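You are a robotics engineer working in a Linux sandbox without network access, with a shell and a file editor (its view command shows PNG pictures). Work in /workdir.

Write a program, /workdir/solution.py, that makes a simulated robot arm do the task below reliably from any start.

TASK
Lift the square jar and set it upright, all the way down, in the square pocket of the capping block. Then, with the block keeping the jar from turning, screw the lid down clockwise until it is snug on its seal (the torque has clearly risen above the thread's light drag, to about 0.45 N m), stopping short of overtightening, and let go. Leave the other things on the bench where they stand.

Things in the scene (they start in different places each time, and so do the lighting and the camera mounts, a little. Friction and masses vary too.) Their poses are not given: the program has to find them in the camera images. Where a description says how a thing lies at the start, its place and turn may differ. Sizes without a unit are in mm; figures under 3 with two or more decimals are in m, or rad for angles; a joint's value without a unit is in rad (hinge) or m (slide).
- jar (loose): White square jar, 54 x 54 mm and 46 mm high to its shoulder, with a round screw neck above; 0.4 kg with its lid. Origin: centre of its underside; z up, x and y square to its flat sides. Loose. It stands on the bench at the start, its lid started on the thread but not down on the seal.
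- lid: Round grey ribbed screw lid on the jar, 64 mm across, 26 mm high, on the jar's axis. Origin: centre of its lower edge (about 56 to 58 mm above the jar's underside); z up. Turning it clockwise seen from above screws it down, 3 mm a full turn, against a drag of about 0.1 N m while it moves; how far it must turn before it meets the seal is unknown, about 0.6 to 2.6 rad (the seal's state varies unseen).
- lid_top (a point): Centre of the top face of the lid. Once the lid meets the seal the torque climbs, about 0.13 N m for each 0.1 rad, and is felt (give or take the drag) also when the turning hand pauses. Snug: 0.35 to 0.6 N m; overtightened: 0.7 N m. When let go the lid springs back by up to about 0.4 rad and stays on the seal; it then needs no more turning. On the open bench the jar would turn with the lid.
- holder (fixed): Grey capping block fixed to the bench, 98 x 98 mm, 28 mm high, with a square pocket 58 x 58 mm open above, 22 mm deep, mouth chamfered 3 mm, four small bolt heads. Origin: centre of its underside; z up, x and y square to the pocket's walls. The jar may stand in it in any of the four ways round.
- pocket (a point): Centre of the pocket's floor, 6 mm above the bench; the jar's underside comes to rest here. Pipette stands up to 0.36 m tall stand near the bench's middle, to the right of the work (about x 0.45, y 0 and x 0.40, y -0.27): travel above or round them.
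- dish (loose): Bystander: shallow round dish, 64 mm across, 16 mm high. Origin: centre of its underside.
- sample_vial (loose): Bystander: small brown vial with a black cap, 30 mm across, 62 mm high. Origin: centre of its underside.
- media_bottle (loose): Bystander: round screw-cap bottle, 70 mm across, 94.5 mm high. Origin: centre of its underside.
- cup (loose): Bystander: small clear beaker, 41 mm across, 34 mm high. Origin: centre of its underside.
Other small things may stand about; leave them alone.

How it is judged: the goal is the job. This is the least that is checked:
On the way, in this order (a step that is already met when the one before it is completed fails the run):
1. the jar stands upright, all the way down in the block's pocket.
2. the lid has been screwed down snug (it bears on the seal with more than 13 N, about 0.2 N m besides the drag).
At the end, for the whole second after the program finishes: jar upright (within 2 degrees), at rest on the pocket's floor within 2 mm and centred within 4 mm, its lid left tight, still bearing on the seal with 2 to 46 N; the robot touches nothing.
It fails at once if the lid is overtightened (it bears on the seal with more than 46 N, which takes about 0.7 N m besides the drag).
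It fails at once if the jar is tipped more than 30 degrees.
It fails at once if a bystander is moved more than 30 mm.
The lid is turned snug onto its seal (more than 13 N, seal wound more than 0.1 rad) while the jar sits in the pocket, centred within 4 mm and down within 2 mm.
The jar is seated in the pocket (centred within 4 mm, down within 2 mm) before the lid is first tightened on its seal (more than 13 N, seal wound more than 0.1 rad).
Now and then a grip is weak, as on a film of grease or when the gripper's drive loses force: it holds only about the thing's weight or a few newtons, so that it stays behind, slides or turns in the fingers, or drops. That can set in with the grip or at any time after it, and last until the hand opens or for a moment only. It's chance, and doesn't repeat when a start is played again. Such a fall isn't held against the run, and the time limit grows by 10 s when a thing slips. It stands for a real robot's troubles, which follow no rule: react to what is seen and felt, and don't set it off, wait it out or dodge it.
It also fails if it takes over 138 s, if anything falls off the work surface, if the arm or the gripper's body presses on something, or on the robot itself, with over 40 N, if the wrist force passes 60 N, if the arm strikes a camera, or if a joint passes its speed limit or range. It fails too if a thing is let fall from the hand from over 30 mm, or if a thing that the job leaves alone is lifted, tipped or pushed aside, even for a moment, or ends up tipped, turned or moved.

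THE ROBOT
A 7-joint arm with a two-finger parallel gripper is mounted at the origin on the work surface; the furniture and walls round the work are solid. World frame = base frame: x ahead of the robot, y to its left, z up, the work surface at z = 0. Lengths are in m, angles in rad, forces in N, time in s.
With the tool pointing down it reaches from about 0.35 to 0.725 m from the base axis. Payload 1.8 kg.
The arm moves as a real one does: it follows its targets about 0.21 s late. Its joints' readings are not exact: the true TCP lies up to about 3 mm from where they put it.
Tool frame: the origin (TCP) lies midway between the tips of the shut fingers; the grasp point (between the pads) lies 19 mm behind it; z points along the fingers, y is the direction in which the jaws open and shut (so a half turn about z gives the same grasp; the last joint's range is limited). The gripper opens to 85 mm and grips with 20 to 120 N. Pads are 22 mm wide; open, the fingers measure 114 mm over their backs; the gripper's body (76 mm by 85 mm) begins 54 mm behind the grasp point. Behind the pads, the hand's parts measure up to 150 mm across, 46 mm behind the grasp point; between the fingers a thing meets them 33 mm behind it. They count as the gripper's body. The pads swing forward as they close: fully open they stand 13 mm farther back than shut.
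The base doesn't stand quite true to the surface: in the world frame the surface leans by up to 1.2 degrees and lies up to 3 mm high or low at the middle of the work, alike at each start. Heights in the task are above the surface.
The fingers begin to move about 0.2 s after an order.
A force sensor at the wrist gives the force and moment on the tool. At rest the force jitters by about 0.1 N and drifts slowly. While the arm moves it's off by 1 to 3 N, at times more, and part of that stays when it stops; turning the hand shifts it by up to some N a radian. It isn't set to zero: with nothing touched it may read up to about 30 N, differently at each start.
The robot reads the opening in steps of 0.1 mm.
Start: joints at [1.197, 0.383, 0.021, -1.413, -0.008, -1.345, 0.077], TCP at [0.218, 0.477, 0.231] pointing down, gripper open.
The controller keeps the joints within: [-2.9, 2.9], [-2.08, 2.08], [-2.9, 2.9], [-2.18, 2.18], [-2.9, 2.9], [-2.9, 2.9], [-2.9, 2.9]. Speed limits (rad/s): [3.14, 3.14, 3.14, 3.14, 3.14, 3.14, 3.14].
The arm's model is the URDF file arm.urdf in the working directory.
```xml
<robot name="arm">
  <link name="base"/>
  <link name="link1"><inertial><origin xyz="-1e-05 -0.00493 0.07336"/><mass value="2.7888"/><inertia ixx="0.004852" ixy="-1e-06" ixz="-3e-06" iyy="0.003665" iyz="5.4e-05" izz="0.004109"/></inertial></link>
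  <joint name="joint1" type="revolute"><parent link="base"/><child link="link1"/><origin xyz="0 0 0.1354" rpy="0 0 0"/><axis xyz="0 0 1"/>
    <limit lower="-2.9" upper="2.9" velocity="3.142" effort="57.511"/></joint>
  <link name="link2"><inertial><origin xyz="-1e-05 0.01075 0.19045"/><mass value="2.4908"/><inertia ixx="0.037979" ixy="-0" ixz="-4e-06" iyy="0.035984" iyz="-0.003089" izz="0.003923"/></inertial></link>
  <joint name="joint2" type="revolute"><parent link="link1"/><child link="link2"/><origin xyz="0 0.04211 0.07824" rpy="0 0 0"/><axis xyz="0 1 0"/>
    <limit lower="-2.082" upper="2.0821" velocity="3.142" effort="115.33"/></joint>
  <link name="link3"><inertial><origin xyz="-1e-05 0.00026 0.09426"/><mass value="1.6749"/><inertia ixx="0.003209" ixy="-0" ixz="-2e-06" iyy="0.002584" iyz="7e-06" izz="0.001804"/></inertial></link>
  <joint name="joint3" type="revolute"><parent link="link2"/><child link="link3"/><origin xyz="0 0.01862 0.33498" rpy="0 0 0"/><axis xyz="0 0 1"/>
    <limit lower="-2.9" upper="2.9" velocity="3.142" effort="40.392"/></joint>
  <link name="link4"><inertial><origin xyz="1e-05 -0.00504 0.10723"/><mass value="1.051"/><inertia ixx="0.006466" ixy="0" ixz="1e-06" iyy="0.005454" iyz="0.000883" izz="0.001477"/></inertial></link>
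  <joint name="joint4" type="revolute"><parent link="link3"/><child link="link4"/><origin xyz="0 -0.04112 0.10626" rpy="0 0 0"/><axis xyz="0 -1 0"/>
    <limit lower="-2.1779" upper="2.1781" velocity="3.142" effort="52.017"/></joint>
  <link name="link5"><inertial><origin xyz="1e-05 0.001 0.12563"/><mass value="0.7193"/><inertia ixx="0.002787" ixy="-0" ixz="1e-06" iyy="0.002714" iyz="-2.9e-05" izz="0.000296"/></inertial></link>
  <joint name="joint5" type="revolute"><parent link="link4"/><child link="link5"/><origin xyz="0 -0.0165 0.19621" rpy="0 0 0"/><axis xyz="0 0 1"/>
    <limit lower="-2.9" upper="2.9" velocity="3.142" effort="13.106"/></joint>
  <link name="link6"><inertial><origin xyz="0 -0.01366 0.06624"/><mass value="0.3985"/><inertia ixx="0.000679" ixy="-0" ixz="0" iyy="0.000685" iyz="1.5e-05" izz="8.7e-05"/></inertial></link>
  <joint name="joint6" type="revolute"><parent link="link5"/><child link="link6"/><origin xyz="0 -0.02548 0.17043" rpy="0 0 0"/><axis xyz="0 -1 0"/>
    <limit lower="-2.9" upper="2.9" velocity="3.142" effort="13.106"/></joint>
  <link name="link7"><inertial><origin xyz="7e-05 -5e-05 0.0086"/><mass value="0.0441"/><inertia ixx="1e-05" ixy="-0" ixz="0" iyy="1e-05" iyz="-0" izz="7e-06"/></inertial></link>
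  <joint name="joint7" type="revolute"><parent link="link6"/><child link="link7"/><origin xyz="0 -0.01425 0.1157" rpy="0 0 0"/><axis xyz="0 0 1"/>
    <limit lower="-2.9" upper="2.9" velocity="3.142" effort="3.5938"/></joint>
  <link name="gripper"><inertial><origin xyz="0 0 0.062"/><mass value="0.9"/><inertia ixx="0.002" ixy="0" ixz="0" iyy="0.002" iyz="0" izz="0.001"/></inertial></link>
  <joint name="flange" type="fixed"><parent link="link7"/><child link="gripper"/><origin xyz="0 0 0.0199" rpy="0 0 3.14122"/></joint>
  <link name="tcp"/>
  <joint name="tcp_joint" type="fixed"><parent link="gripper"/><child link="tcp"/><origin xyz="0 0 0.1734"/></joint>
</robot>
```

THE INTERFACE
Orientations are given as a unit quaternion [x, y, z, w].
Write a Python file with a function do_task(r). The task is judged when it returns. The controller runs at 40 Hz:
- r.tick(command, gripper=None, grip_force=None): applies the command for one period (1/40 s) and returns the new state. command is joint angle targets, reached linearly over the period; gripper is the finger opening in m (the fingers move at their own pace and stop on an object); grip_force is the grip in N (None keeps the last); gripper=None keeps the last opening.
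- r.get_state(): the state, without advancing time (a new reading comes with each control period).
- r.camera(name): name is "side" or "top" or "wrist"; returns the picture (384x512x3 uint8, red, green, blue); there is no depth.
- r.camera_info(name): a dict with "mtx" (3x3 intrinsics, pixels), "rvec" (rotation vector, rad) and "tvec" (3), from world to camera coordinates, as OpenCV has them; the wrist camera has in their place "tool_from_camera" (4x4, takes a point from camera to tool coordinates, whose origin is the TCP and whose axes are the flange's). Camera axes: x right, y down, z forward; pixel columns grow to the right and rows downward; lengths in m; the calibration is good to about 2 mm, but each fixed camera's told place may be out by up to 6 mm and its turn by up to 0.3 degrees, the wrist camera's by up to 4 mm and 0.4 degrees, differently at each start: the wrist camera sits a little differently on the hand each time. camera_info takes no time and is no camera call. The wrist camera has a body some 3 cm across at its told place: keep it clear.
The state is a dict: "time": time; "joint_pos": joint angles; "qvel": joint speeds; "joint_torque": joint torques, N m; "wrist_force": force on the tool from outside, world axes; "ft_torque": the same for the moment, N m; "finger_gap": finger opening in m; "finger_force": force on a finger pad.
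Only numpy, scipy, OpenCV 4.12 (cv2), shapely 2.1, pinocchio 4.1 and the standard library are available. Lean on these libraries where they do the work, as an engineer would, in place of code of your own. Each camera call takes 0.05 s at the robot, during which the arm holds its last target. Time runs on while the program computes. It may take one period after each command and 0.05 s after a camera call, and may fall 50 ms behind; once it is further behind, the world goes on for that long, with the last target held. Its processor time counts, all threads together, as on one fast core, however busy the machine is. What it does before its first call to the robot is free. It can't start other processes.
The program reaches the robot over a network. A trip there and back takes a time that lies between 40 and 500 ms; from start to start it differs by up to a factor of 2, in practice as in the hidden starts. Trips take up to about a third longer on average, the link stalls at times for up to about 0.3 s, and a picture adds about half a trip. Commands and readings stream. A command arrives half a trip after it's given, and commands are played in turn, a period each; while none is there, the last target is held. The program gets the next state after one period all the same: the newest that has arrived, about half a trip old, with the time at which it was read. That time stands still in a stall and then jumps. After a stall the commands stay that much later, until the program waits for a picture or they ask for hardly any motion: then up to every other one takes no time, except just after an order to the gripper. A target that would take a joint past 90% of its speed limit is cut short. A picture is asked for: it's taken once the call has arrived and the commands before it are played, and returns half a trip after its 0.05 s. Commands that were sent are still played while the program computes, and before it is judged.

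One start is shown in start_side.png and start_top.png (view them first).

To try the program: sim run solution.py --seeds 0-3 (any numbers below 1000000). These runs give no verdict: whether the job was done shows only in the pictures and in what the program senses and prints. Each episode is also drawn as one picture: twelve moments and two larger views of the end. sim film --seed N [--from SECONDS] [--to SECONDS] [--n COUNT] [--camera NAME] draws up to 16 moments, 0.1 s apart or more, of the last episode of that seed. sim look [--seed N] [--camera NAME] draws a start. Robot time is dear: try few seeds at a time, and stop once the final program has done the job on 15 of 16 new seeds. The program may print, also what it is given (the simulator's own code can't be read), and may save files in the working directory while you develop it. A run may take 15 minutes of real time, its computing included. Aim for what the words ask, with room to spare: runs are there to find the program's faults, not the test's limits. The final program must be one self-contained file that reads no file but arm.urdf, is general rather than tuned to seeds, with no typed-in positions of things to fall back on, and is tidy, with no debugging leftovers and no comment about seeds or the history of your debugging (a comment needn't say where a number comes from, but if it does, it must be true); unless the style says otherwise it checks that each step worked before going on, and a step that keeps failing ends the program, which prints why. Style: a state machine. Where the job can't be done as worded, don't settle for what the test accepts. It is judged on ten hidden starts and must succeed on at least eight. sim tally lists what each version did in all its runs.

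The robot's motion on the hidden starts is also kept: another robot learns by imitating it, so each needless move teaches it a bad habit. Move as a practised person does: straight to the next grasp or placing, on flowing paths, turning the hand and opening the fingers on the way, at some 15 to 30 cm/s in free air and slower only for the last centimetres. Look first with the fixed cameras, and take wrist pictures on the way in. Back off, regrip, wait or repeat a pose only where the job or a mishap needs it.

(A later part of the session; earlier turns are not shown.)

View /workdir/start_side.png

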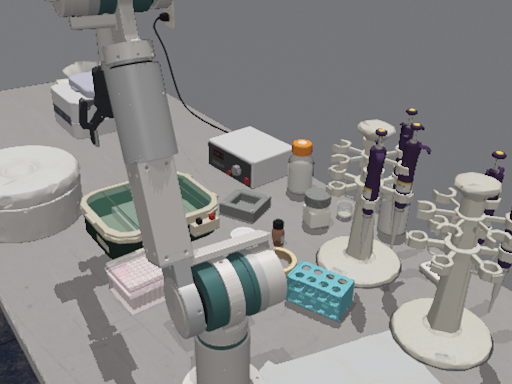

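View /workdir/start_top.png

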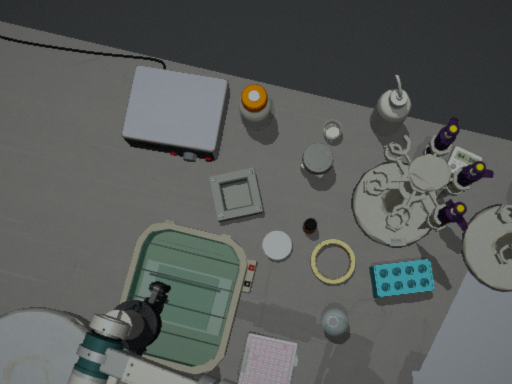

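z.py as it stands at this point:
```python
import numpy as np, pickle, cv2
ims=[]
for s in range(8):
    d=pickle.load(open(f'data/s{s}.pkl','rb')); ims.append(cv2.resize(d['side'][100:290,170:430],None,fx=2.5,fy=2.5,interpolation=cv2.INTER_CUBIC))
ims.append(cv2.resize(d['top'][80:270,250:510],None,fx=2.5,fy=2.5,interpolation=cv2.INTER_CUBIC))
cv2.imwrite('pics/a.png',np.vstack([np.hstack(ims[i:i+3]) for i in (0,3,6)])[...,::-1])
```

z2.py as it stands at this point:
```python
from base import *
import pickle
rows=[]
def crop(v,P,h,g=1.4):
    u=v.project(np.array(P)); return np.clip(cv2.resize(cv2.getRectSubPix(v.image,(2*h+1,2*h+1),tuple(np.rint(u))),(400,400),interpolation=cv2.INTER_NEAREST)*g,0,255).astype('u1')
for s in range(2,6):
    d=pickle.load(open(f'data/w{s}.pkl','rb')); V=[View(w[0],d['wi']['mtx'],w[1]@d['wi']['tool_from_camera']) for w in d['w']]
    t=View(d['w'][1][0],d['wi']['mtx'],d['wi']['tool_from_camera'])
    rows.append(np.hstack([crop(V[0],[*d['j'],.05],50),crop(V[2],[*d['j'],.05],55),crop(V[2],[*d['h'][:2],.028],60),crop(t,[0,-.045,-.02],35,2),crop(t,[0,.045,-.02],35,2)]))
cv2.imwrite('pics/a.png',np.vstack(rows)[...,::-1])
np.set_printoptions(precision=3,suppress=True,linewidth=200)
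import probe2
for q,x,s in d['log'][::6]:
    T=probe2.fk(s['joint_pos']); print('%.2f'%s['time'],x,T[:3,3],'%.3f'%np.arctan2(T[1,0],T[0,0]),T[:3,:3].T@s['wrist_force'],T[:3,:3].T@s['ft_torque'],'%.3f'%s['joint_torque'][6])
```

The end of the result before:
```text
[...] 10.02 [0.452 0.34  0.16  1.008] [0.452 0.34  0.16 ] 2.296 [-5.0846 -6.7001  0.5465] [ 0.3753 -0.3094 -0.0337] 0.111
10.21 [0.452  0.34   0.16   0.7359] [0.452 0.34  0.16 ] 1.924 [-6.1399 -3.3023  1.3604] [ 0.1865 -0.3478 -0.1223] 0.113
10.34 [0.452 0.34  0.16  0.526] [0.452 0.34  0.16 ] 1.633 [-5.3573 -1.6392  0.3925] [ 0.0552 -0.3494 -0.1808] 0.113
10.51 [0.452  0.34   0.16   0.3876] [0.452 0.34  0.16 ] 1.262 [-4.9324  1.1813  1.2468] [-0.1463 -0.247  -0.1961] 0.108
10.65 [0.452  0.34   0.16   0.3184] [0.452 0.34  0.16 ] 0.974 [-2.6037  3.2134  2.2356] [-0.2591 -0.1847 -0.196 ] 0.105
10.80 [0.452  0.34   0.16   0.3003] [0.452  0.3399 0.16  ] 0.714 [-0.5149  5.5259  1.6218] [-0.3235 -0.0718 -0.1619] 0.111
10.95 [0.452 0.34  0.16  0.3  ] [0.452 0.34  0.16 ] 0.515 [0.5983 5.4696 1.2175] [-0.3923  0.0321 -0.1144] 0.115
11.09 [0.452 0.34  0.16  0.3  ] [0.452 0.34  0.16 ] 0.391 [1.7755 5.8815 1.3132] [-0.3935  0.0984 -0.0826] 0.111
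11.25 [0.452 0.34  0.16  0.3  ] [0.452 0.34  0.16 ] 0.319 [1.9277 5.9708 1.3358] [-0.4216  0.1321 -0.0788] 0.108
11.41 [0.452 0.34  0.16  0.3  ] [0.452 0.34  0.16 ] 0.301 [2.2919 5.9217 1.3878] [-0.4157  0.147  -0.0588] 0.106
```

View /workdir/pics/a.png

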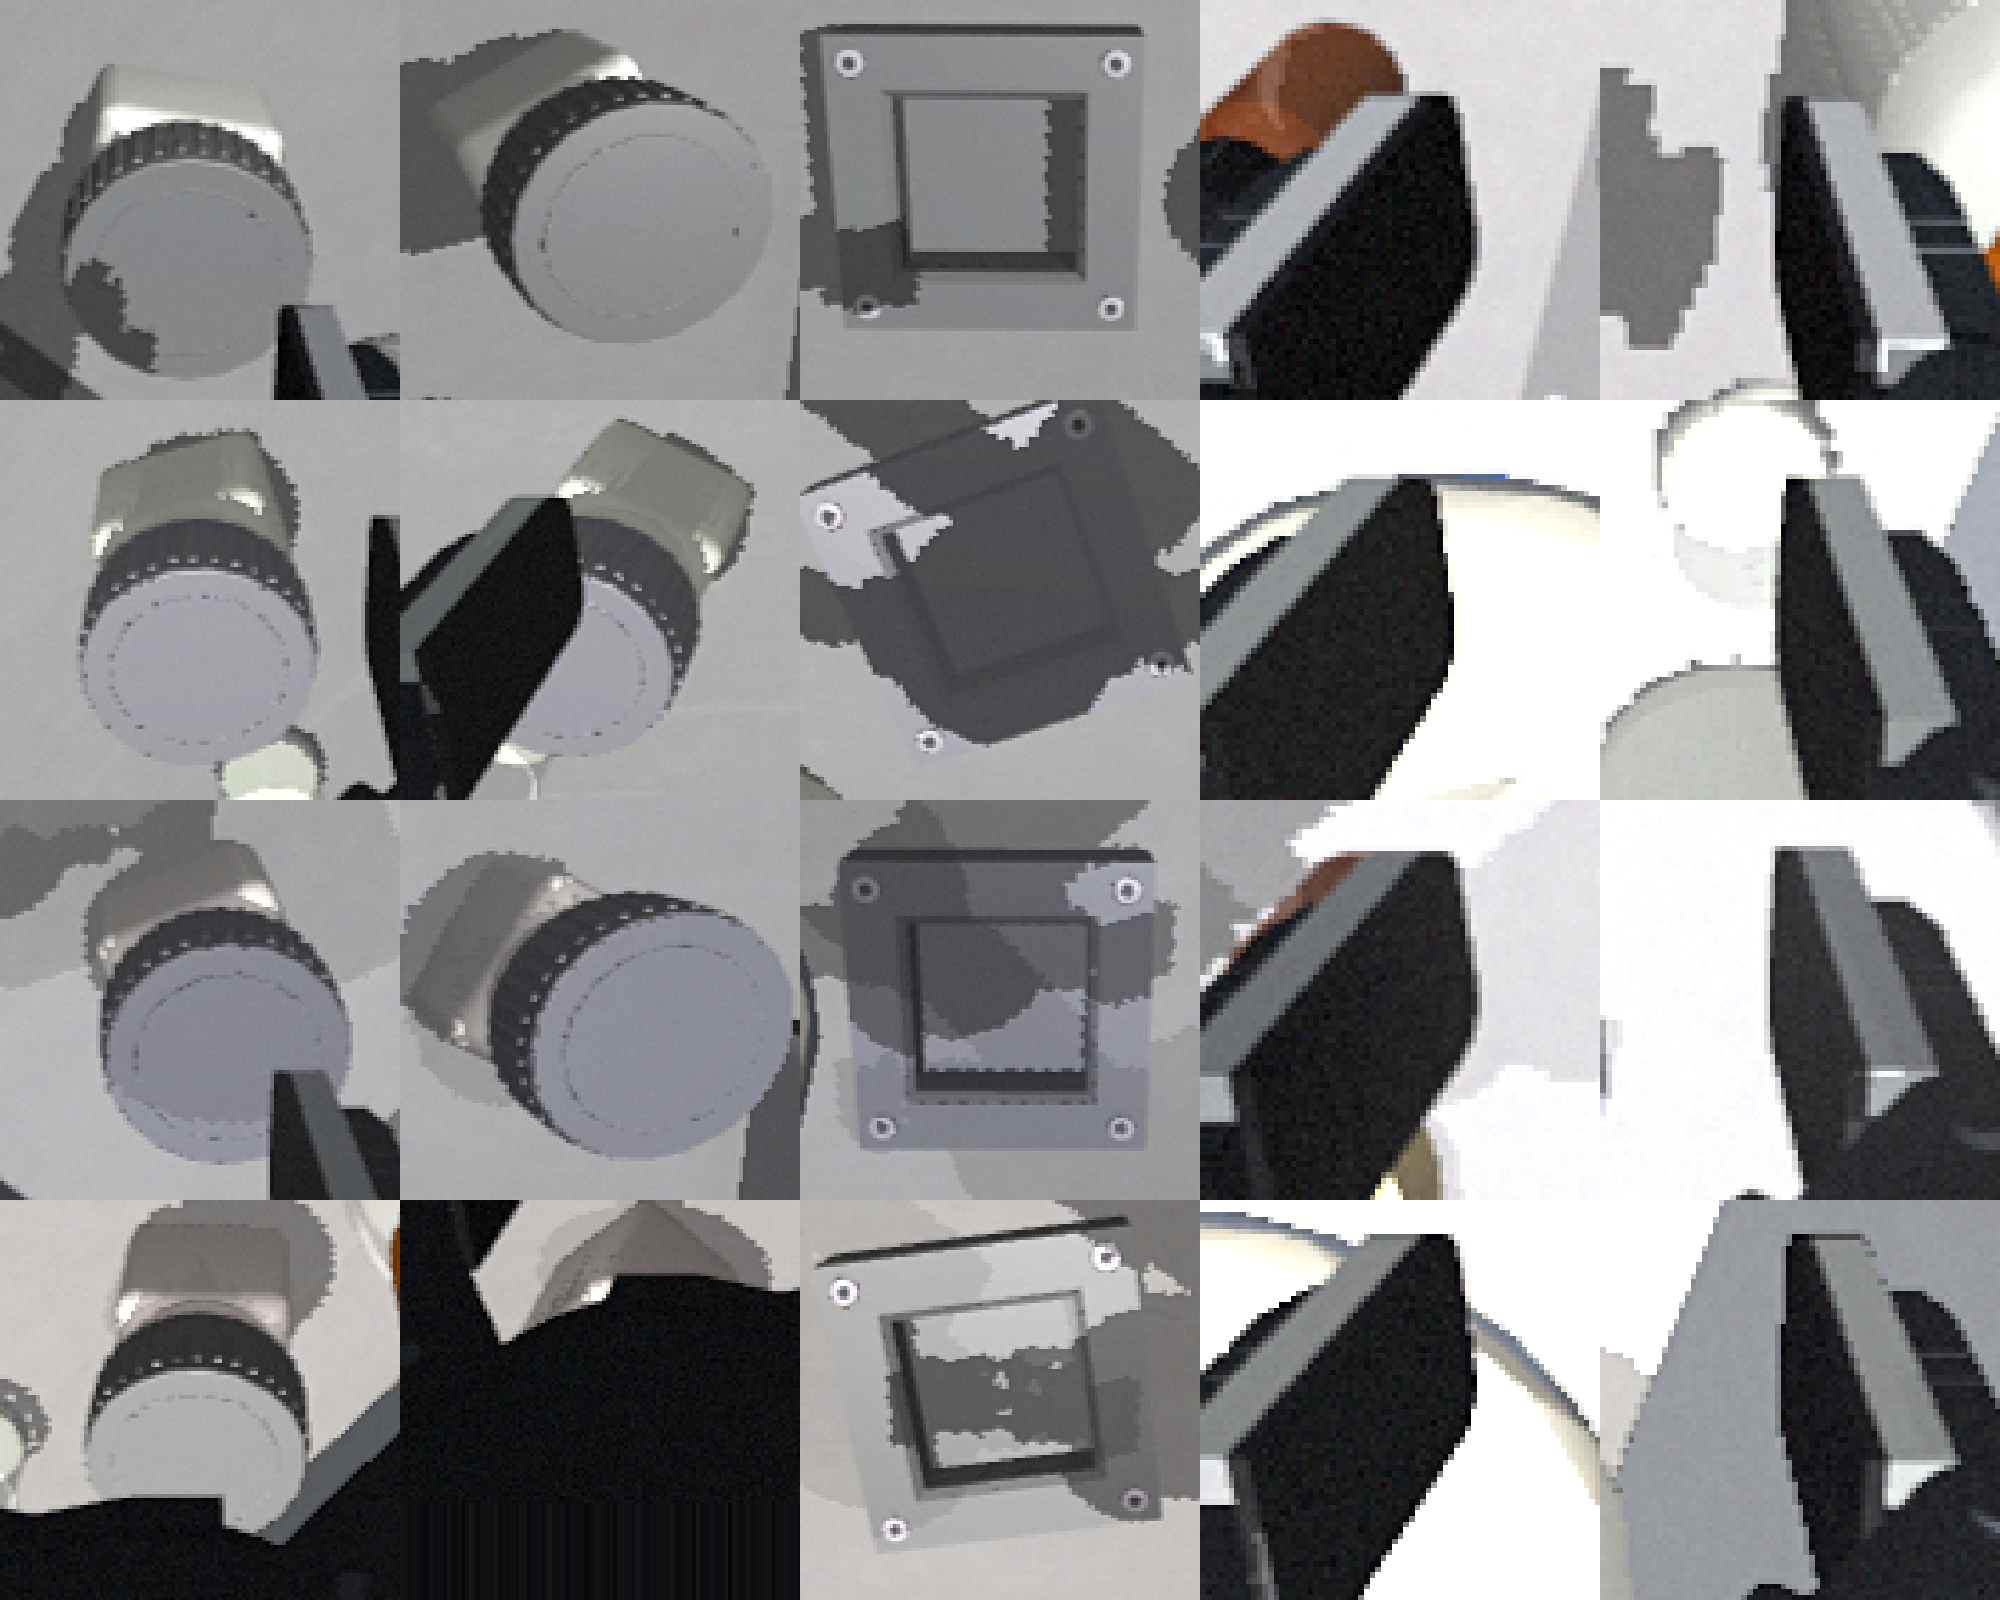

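```bash
cd /workdir; cat > vis.py <<'E'
from dataclasses import dataclass

import cv2
import numpy as np
import pinocchio as pin
from scipy.interpolate import BSpline
from scipy.ndimage import gaussian_filter1d
from scipy.optimize import least_squares
from shapely import LineString, Point

cv2.setNumThreads(1)

# Sizes of the things, m. A "pose" is (x, y, z, yaw) throughout.
JAR_HALF, JAR_CORNER, JAR_SHOULDER = 0.027, 0.005, 0.046
LID_RADIUS, LID_TOP_RADIUS, LID_BOTTOM, LID_TOP = 0.032, 0.0313, 0.057, 0.083
BLOCK_HALF, BLOCK_TOP = 0.049, 0.028
POCKET_HALF, POCKET_FLOOR, CHAMFER = 0.029, 0.006, 0.003
BOLT_OFFSET, BOLT_RADIUS, BOLT_TOP = 0.040, 0.004, 0.029
PAD_HALF, OPEN_PAD_TIP = 0.011, -0.013
QUARTER = np.pi / 2
UP = np.array([0.0, 0.0, 1.0])


class Abort(Exception):
    """The job cannot go on; the message says why."""


def rot_z(angle):
    return pin.rpy.rpyToMatrix(0.0, 0.0, float(angle))


def wrap_quarter(angle):
    """The same turn of a square, within +-45 degrees."""
    return (angle + QUARTER / 2) % QUARTER - QUARTER / 2


def placed(points, pose):
    return points @ rot_z(pose[3]).T + pose[:3]


# --------------------------------------------------------------------------
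# Edge models: rows of (point, tangent) in a thing's frame, as seen from `eye`
# --------------------------------------------------------------------------

def segment(a, b, count):
    along = np.subtract(b, a)
    return np.c_[np.linspace(a, b, count), np.tile(along / np.linalg.norm(along), (count, 1))]


def circle(radius, centre, count):
    a = np.linspace(0, 2 * np.pi, count, endpoint=False)
    radial = np.c_[np.cos(a), np.sin(a), 0 * a]
    return np.c_[radius * radial + centre, -radial[:, 1], radial[:, 0], 0 * a]


SIDES = [rot_z(k * QUARTER).T[:2] for k in range(4)]  # (outward, along) of a square's sides


def sight_at(edges, eye, z):
    """Where the lines of sight to the edge points cross height z."""
    p = edges[:, :3]
    return (p + (eye - p) * ((z - p[:, 2:]) / (eye[2] - p[:, 2:])))[:, :2]


def block_edges(eye):
    parts = []
    for out, along in SIDES:
        def side(half, z):
            middle = half * out + z * UP
            return segment(middle - 0.92 * half * along, middle + 0.92 * half * along,
                           round(half / 0.002))
        floor = side(POCKET_HALF, POCKET_FLOOR)
        in_mouth = np.abs(sight_at(floor, eye, BLOCK_TOP - CHAMFER)).max(1) < POCKET_HALF
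        parts += [side(BLOCK_HALF, BLOCK_TOP), side(POCKET_HALF + CHAMFER, BLOCK_TOP),
                  side(POCKET_HALF, BLOCK_TOP - CHAMFER), floor[in_mouth],
                  circle(BOLT_RADIUS, BOLT_OFFSET * (out + along) + BOLT_TOP * UP, 16)]
        if eye @ out > BLOCK_HALF:
            parts.append(side(BLOCK_HALF, 0.0))
    return np.vstack(parts)


def lid_edges(eye):
    lower = circle(LID_RADIUS, LID_BOTTOM * UP, 60)
    facing = lower[:, :2] @ eye[:2] > LID_RADIUS ** 2
    return np.vstack([circle(LID_TOP_RADIUS, LID_TOP * UP, 100), lower[facing]])


def body_edges(eye):
    """Foot and upright outline of the jar's body, where the lid does not hide them."""
    flat = JAR_HALF - JAR_CORNER
    parts = [np.empty((0, 6))]
    for out, along in SIDES:
        facing, next_facing = eye @ out > JAR_HALF, eye @ along > JAR_HALF
        if facing:
            foot = JAR_HALF * out + 0.001 * UP
            parts.append(segment(foot - flat * along, foot + flat * along, 30))
        if facing != next_facing:
            corner = flat * (out + along)
            across = np.array([corner[1] - eye[1], eye[0] - corner[0], 0.0])
            corner = corner + JAR_CORNER * np.sign(across @ corner) * across / np.linalg.norm(across)
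            parts.append(segment(corner + 0.004 * UP, corner + (JAR_SHOULDER - 0.004) * UP, 15))
    edges = np.vstack(parts)
    return edges[np.linalg.norm(sight_at(edges, eye, LID_BOTTOM), axis=1) > LID_RADIUS + 0.001]


def jar_edges(eye):
    return np.vstack([lid_edges(eye), body_edges(eye)])


def pad_edges(gap):
    """Outline of the open finger pads, in the tool frame."""
    x, z, parts = PAD_HALF, OPEN_PAD_TIP, []
    for y in (-gap / 2, gap / 2):
        parts += [segment((-0.7 * x, y, z), (0.7 * x, y, z), 12),
                  segment((-x, y, z - 0.004), (-x, y, z - 0.025), 12),
                  segment((x, 1.02 * y, z), (x, 1.12 * y, z), 8)]
    return np.vstack(parts)


# --------------------------------------------------------------------------
# Vision
# --------------------------------------------------------------------------

def edge_field(image):
    """Edge direction as a double-angle vector, of length near 1 on any clear edge."""
    log = np.log(image + 20)
    du, dv = (cv2.Scharr(log, -1, *order) / 32 for order in ((1, 0), (0, 1)))
    uu, vv, uv = (cv2.transform(p, np.full((1, 3), 1 / 3)) for p in (du * du, dv * dv, du * dv))
    return np.dstack([uu - vv, 2 * uv]) / (uu + vv + 0.022 ** 2)[..., None]


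def double_angle(normals):
    u, v = normals.T
    return np.c_[u * u - v * v, 2 * u * v]


def sample(image, pixels):
    return cv2.remap(image, pixels.astype(np.float32), None, cv2.INTER_LINEAR,
                     borderMode=cv2.BORDER_REPLICATE)


class View:
    """A picture with its camera's pose; fits edge models to it."""

    def __init__(self, image, intrinsics, world_from_camera):
        self.image = np.asarray(image, np.float32)
        self.intrinsics = np.asarray(intrinsics)
        self.camera = np.array(world_from_camera)
        self.field = edge_field(self.image)
        self.hidden = np.ones(self.image.shape[:2], np.uint8)
        self.hidden[3:-3, 3:-3] = 0

    def project(self, points):
        p = (points - self.camera[:3, 3]) @ self.camera[:3, :3] @ self.intrinsics.T
        return p[..., :2] / p[..., 2:]

    def eye(self, pose):
        return (self.camera[:3, 3] - pose[:3]) @ rot_z(pose[3])

    def hide(self, points):
        """Ignore the part of the picture that the hull of these points covers."""
        hull = cv2.convexHull(np.rint(self.project(points)).astype(np.int32))
        cv2.fillConvexPoly(self.hidden, hull, 1)

    def outline(self, model, pose):
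        """The model's visible points, their pixels and the edges' normals in the picture."""
        edges = model(self.eye(pose))
        points = edges[:, :3]
        pixels = self.project(placed(points, pose))
        along = self.project(placed(points + 1e-4 * edges[:, 3:], pose)) - pixels
        normals = along[:, ::-1] * (1, -1) / np.linalg.norm(along, axis=1, keepdims=True)
        u, v = np.clip(np.rint(pixels), 0, np.array(self.hidden.shape[::-1]) - 1).astype(int).T
        seen = self.hidden[v, u] == 0
        return points[seen], pixels[seen], normals[seen]

    def support(self, model, pose, slack=0.0, step=0.001):
        """Best summed edge agreement within a level shift of `slack`, and the pose that has it."""
        points, _, normals = self.outline(model, pose)
        if not len(points):
            return 0.0, pose
        steps = np.arange(-slack, slack + step / 2, step)
        shifts = np.stack(np.meshgrid(steps, steps, [0.0]), -1).reshape(-1, 1, 3)
        found = sample(self.field, self.project(placed(points, pose) + shifts))
        scores = np.einsum("spk,pk->s", found, double_angle(normals))
        return scores.max(), pose + np.r_[shifts[scores.argmax(), 0], 0]

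    def fit(self, model, pose, spread, reaches=(3.0, 2.0, 1.2)):
        """Pull the model onto the nearest edges, with `spread` the doubt in each part of `pose`.

        Returns the pose and the share of the outline that lies on an edge.
        """
        prior, share = pose, 0.0
        for reach in reaches:
            points, pixels, normals = self.outline(model, pose)
            if len(points) < 20:
                return prior, 0.0
            offsets = np.arange(-2 * reach, 2 * reach + 0.1, 0.2)
            probes = pixels[:, None] + offsets[:, None] * normals[:, None]
            slope = gaussian_filter1d(sample(self.image, probes), 2.5, axis=1, order=1) / 0.2
            strength = np.linalg.norm(slope, axis=2)
            aligned = np.einsum("pok,pk->po", sample(self.field, probes), double_angle(normals))
            peak = (strength >= np.roll(strength, 1, 1)) & (strength > np.roll(strength, -1, 1))
            merit = peak * aligned * strength ** 0.25 * np.exp(-0.5 * (offsets / reach) ** 2)
            pick = np.arange(len(points)), merit.argmax(1)
            weight = np.where(merit[pick] > 0.1, aligned[pick], 0.0)

            def misfit(p):
                return ((self.project(placed(points, p)) - probes[pick]) * normals).sum(1)

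            def residuals(p):
                return np.r_[np.sqrt(weight) * misfit(p), 0.5 * (p - prior) / spread]

            pose = least_squares(residuals, pose, x_scale=spread, loss="cauchy",
                                 f_scale=reach / 3, max_nfev=10).x
            share = np.mean((weight > 0) & (np.abs(misfit(pose)) < 1.0))
        return pose, share


def fixed_view(image, info):
    camera_from_world = pin.SE3(pin.exp3(np.ravel(info["rvec"])), np.ravel(info["tvec"]))
    return View(image, info["mtx"], camera_from_world.inverse().homogeneous)


class BenchMap:
    """Searches the bench ahead of the robot in plan views made from the top picture."""

    CELL = 0.002

    def __init__(self, top):
        self.top = top
        self.grid = np.dstack(np.meshgrid(np.arange(0.2, 0.8, self.CELL),
                                          np.arange(-0.15, 0.65, self.CELL)))
        self.reachable = np.abs(self.distance((0, 0)) - 0.54) < 0.2

    def distance(self, place):
        return np.hypot(self.grid[..., 0] - place[0], self.grid[..., 1] - place[1])

    def plan(self, z):
        points = np.dstack([self.grid, np.full(self.grid.shape[:2], z)])
        return sample(self.top.image, self.top.project(points))

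    def match(self, field, edges, yaw=0.0):
        turn = rot_z(yaw)[:2].T
        cells = np.rint(edges[:, :3] @ turn / self.CELL).astype(int)
        half = np.abs(cells).max()
        kernel = np.zeros((2 * half + 1, 2 * half + 1, 2), np.float32)
        np.add.at(kernel, (cells[:, 1] + half, cells[:, 0] + half),
                  -double_angle(edges[:, 3:] @ turn) / len(edges))
        return sum(cv2.filter2D(field[..., k], -1, kernel[..., k]) for k in range(2))

    def disc_mean(self, values, radius):
        size = 2 * int(radius / self.CELL) + 1
        disc = cv2.getStructuringElement(cv2.MORPH_ELLIPSE, (size, size))
        return cv2.filter2D(values, -1, disc / disc.sum())

    def best(self, score):
        cell = np.unravel_index(np.where(self.reachable, score, -9).argmax(), score.shape)
        return score[cell], *self.grid[cell]

    def find_block(self):
        field = edge_field(self.plan(BLOCK_TOP))
        edges = np.vstack([segment(half * (out - along), half * (out + along), 30)
                           for half in (BLOCK_HALF, POCKET_HALF + 0.002, POCKET_HALF)
                           for out, along in SIDES])
        score, x, y, yaw = max((*self.best(self.match(field, edges, yaw)), yaw)
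                               for yaw in np.radians(np.arange(-45, 45, 6)))
        if score < 0.4:
            raise Abort("the capping block is not to be seen")
        return self.top.fit(block_edges, np.array([x, y, 0, yaw]), (0.004, 0.004, 1e-4, 0.1),
                            reaches=(1.5, 1.0))[0]

    def find_lids(self, block, count=3):
        """Plain discs of the lid's size and the block's grey, as (score, jar pose), best first."""
        grey = np.percentile(self.plan(BLOCK_TOP)[self.distance(block) < BLOCK_HALF], 60, axis=0)
        plan = self.plan(LID_TOP)
        colour = np.log((plan + 5) / (grey + 5)).astype(np.float32)
        shade = colour.mean(2)
        level = self.disc_mean(shade, 0.026)
        mottle = np.sqrt(np.abs(self.disc_mean(shade ** 2, 0.026) - level ** 2))
        tint = np.sqrt(np.abs(self.disc_mean(np.ptp(colour, axis=2) ** 2, 0.04)))
        score = (self.match(edge_field(plan), circle(LID_TOP_RADIUS, 0.0, 200)) - 3 * mottle
                 - 2 * np.maximum(np.abs(level) - 0.15, 0) - 4 * np.maximum(tint - 0.06, 0))
        found = []
        for _ in range(count):
            value, x, y = self.best(score)
            found.append((value, np.array([x, y, 0.0, 0.0])))
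            score[self.distance((x, y)) < LID_RADIUS] = -9
        return found


YAWS = np.radians(np.arange(-45, 45, 2))


def yaw_support(view, jar, slack):
    """How well the view bears out each of YAWS as the turn of the jar's body."""
    return np.array([view.support(body_edges, np.r_[jar[:3], yaw], slack, slack / 2)[0]
                     for yaw in YAWS])


def calibrated_mount(image, info, gap):
    """The wrist camera's place on the hand, corrected by where it sees the open pads."""
    view = View(image, info["mtx"], info["tool_from_camera"])
    pads = pad_edges(gap)
    _, shift = max((view.support(lambda eye: pads, np.array([0, 0, z, 0]), 0.006, 0.0005)
                    for z in np.linspace(-0.004, 0.004, 7)), key=lambda found: found[0])
    shift, share = view.fit(lambda eye: pads, shift, (0.004, 0.004, 0.004, 0.003), (2.0, 1.2))
    if share < 0.5:
        return None
    return pin.SE3(rot_z(shift[3]), shift[:3]).inverse().homogeneous @ view.camera
E
cat > t2.py <<'E'
from vis import *
import pickle,time
np.set_printoptions(precision=1,suppress=True,linewidth=200)
U=np.array([1e3,1e3,1e3,57.3])
def draw(v,model,pose,h=55,z=.04):
    c=np.rint(v.project(pose[:3]+z*UP)); k=390/(2*h+1)
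    im=np.clip(cv2.resize(cv2.getRectSubPix(v.image,(2*h+1,2*h+1),tuple(c)),(390,390),interpolation=cv2.INTER_CUBIC)*1.4,0,255).astype('u1')
    for p in v.outline(model,pose)[1]: cv2.circle(im,tuple(np.rint((p-c+h+.5)*k-.5).astype(int).tolist()),1,(255,0,0),-1)
    return im
if __name__=='__main__':
  rows=[]
  for s in range(8):
    d=pickle.load(open(f'data/s{s}.pkl','rb')); t=time.time()
    top=fixed_view(d['top'],d['top_i']); side=fixed_view(d['side'],d['side_i']); B=BenchMap(top); b=B.find_block(); L=B.find_lids(b)
    j,sh=top.fit(lid_edges,L[0][1],(.004,.004,1e-4,1e-3),(1.5,1))
    bs=side.support(block_edges,b,.02,.002)[1]; 
    js=side.support(lid_edges,j+bs-b,.008,.002)[1]; ys=yaw_support(side,js,.003); yt=yaw_support(top,j,.001)
    print(s,'block',b*U,'jar',j*U,['%.2f %.0f'%(l[0],side.support(lid_edges,l[1]+bs-b,.008,.002)[0]) for l in L],'sideoff',(bs-b)*U,(js-j)*U,'yaw side %.0f top %.0f'%(57.3*YAWS[ys.argmax()],57.3*YAWS[yt.argmax()]),'%.2f'%(time.time()-t))
    m=calibrated_mount(d['wrist'],d['wrist_i'],.0854); print('   mount',(m-d['wrist_i']['tool_from_camera'])[:3,3]*1e3)
    if s not in range(2,6): continue
    w=pickle.load(open(f'data/w{s}.pkl','rb')); row=[draw(side,jar_edges,np.r_[js[:3],YAWS[ys.argmax()]],30)]
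    for k,(im,T,st) in enumerate(w['w']):
        t=time.time(); m=calibrated_mount(im,w['wi'],.0854); v=View(im,w['wi']['mtx'],T@m); v.hidden|=cv2.dilate((im.max(2)<28).astype('u1'),np.ones((7,7)))
        bb,sb=v.fit(block_edges,v.support(block_edges,b,.018,.0015)[1],(.004,.004,.004,.02))
        jj,sj=v.fit(lid_edges,v.support(lid_edges,j,.018,.0015)[1],(.004,.004,.004,.02)); y=yaw_support(v,jj,.001); jj[3]=YAWS[y.argmax()]
        j2,s2=v.fit(jar_edges,jj,(.004,.004,.004,.05),(1.5,1))
        print('   mount',(m-w['wi']['tool_from_camera'])[:3,3]*1e3,'B',bb*U,'%.2f'%sb,'J',jj*U,'%.2f'%sj,j2*U,'%.2f'%s2,'y %.0f/%.0f'%(y.max(),y[abs(wrap_quarter(YAWS-jj[3]))>.2].max()),'%.2f'%(time.time()-t))
        if k in(0,3): row+=[draw(v,jar_edges,j2)]
        if k in(2,3): row+=[draw(v,block_edges,bb,60,.028)]
    rows.append(np.hstack(row))
  cv2.imwrite('pics/a.png',np.vstack(rows)[...,::-1])
E
python3 t2.py
```

View /workdir/pics/a.png

```text
0 block [600.2 194.7   0.  -19.6] jar [468.4 417.1   0.   -0. ] ['0.58 98', '0.34 11', '0.15 4'] sideoff [-18.  -4.   0.   0.] [-12.  -4.   0.   0.] yaw side 11 top 3 0.29
   mount [ 2.5 -1.7  2.7]
1 block [461.6 281.3  -0.   17.8] jar [538.  156.5   0.   -0. ] ['0.59 66', '0.33 14', '0.13 9'] sideoff [  4. -14.   0.   0.] [  4. -14.   0.   0.] yaw side -43 top -45 0.27
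   mount [2.2 1.8 2. ]
2 block [506.3 172.8   0.  -16.5] jar [546.1 302.4   0.   -0. ] ['0.58 58', '0.24 18', '0.23 30'] sideoff [ 2. 10.  0.  0.] [ 4. 10.  0. -0.] yaw side 15 top 19 0.26
   mount [ 3.7 -2.   0.8]
   mount [ 1.9 -0.9  3.3] B [500.8 167.   -4.2 -16.9] 0.94 J [542.2 294.4  -7.9  -1. ] 0.97 [542.1 294.3  -7.8   8.4] 0.77 y 30/28 0.07
   mount [ 2.  -1.   3.2] B [499.6 171.   -3.9 -16.5] 0.90 J [538.9 299.   -6.1  27. ] 0.94 [538.9 298.9  -6.5  22.5] 0.87 y 49/33 0.08
   mount [ 3.5 -1.5  0.6] B [497.8 170.8  -1.6 -16.9] 0.92 J [539.8 301.   -5.6  15. ] 0.97 [540.  301.5  -6.2  14.9] 0.88 y 40/22 0.07
   mount [ 3.6 -1.5  0.6] B [501.6 170.   -1.2 -16.7] 0.92 J [540.2 299.2  -4.3   9. ] 0.98 [540.3 299.2  -4.2  14.5] 0.73 y 22/15 0.07
3 block [500.9 298.2  -0.    3.4] jar [566.6 177.4  -0.   -0. ] ['0.59 76', '0.38 8', '0.29 30'] sideoff [0. 2. 0. 0.] [0. 0. 0. 0.] yaw side 43 top 41 0.27
   mount [ 0.2 -1.   3.1]
   mount [ 0.1 -0.8  2.9] B [500.2 299.5  -1.4   2.8] 0.89 J [565.7 175.6  -5.9  39. ] 0.94 [565.8 174.8  -6.8  41.4] 0.96 y 59/44 0.08
   mount [ 0. -1.  3.] B [500.3 300.2  -1.2   3. ] 0.91 J [565.3 180.9  -1.1  41. ] 0.67 [564.1 177.5  -7.4  41.5] 0.92 y 51/16 0.08
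   mount [ 0.2 -0.7  2.9] B [498.  300.7  -1.4   3.1] 0.86 J [567.9 174.2  -9.6 -41. ] 0.92 [566.4 175.8  -7.5 -42.3] 0.86 y 51/32 0.07
   mount [-1.3 -0.2  5.4] B [500.1 300.9  -2.8   2.9] 0.89 J [564.1 177.6  -8.3  41. ] 0.94 [563.6 177.5  -8.5  40.5] 0.91 y 72/35 0.08
4 block [482.5 157.   -0.  -17.1] jar [511.7 316.9   0.    0. ] ['0.56 88', '0.35 17', '0.22 11'] sideoff [ 0. -4.  0.  0.] [ 0. -2.  0.  0.] yaw side -45 top -39 0.27
   mount [-1.  -1.7 -1.7]
   mount [-0.7 -2.1 -2. ] B [491.  153.6  -0.5 -15.9] 0.96 J [518.3 313.5  -4.8 -39. ] 0.94 [518.5 313.2  -5.5 -41.8] 0.87 y 27/26 0.08
   mount [-0.2 -0.5 -2. ] B [487.8 154.2  -0.8 -16.9] 0.98 J [516.3 313.9  -5.3  37. ] 0.92 [516.1 313.9  -5.4  41.4] 0.87 y 55/47 0.07
   mount [-1.3 -0.1  0.1] B [488.1 153.4  -3.6 -16.9] 0.94 J [518.1 317.1  -8.3 -41. ] 0.97 [518.  316.8  -8.  -40.1] 0.93 y 35/17 0.08
   mount [-0.3 -0.4 -1.9] B [489.3 154.1  -1.4 -17.2] 0.94 J [517.7 315.8  -3.  -41. ] 0.89 [516.7 318.3  -6.  -42.7] 0.89 y 57/30 0.08
5 block [454.5 338.4  -0.   -9.2] jar [624.8 171.2  -0.   -0. ] ['0.51 49', '0.42 16', '0.36 40'] sideoff [4. 6. 0. 0.] [4. 2. 0. 0.] yaw side 21 top 23 0.28
   mount [-2.6 -1.7 -0.6]
   mount [-3.5 -1.5  1.7] B [455.2 336.7  -2.7  -8.9] 0.86 J [626.7 165.1 -11.5  27. ] 0.97 [626.2 166.5  -9.9  23. ] 0.97 y 46/25 0.07
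   mount [-2.5 -1.7 -0.7] B [459.6 335.4   2.2  -9.2] 0.94 J [626.1 167.3  -5.6  35. ] 0.93 [626.  167.7  -4.6  24. ] 0.89 y 51/47 0.07
   mount [-2.2 -2.  -0.7] B [453.  336.1  -0.8  -8.9] 0.92 J [624.8 171.2  -0.   23. ] 0.00 [622.5 170.6  -0.1  23.4] 1.00 y 45/28 0.06
   mount [-4.  -2.  -0.7] B [454.9 335.3  -0.1  -8.8] 0.90 J [627.  166.4  -6.9  25. ] 0.87 [628.1 164.  -10.5  24.4] 0.84 y 50/19 0.08
6 block [479.7 196.4   0.   -4.8] jar [482.5 402.3  -0.    0. ] ['0.56 84', '0.47 17', '0.33 2'] sideoff [8. 8. 0. 0.] [12. 10.  0.  0.] yaw side -37 top -23 0.29
   mount [ 0.3 -1.6  4.3]
7 block [468.6 342.7   0.  -10.7] jar [502.5 217.8   0.    0. ] ['0.59 95', '0.40 16', '0.20 37'] sideoff [-2.  6.  0.  0.] [-4.  6.  0. -0.] yaw side 17 top 29 0.29
   mount [0.3 0.8 2.2]
```

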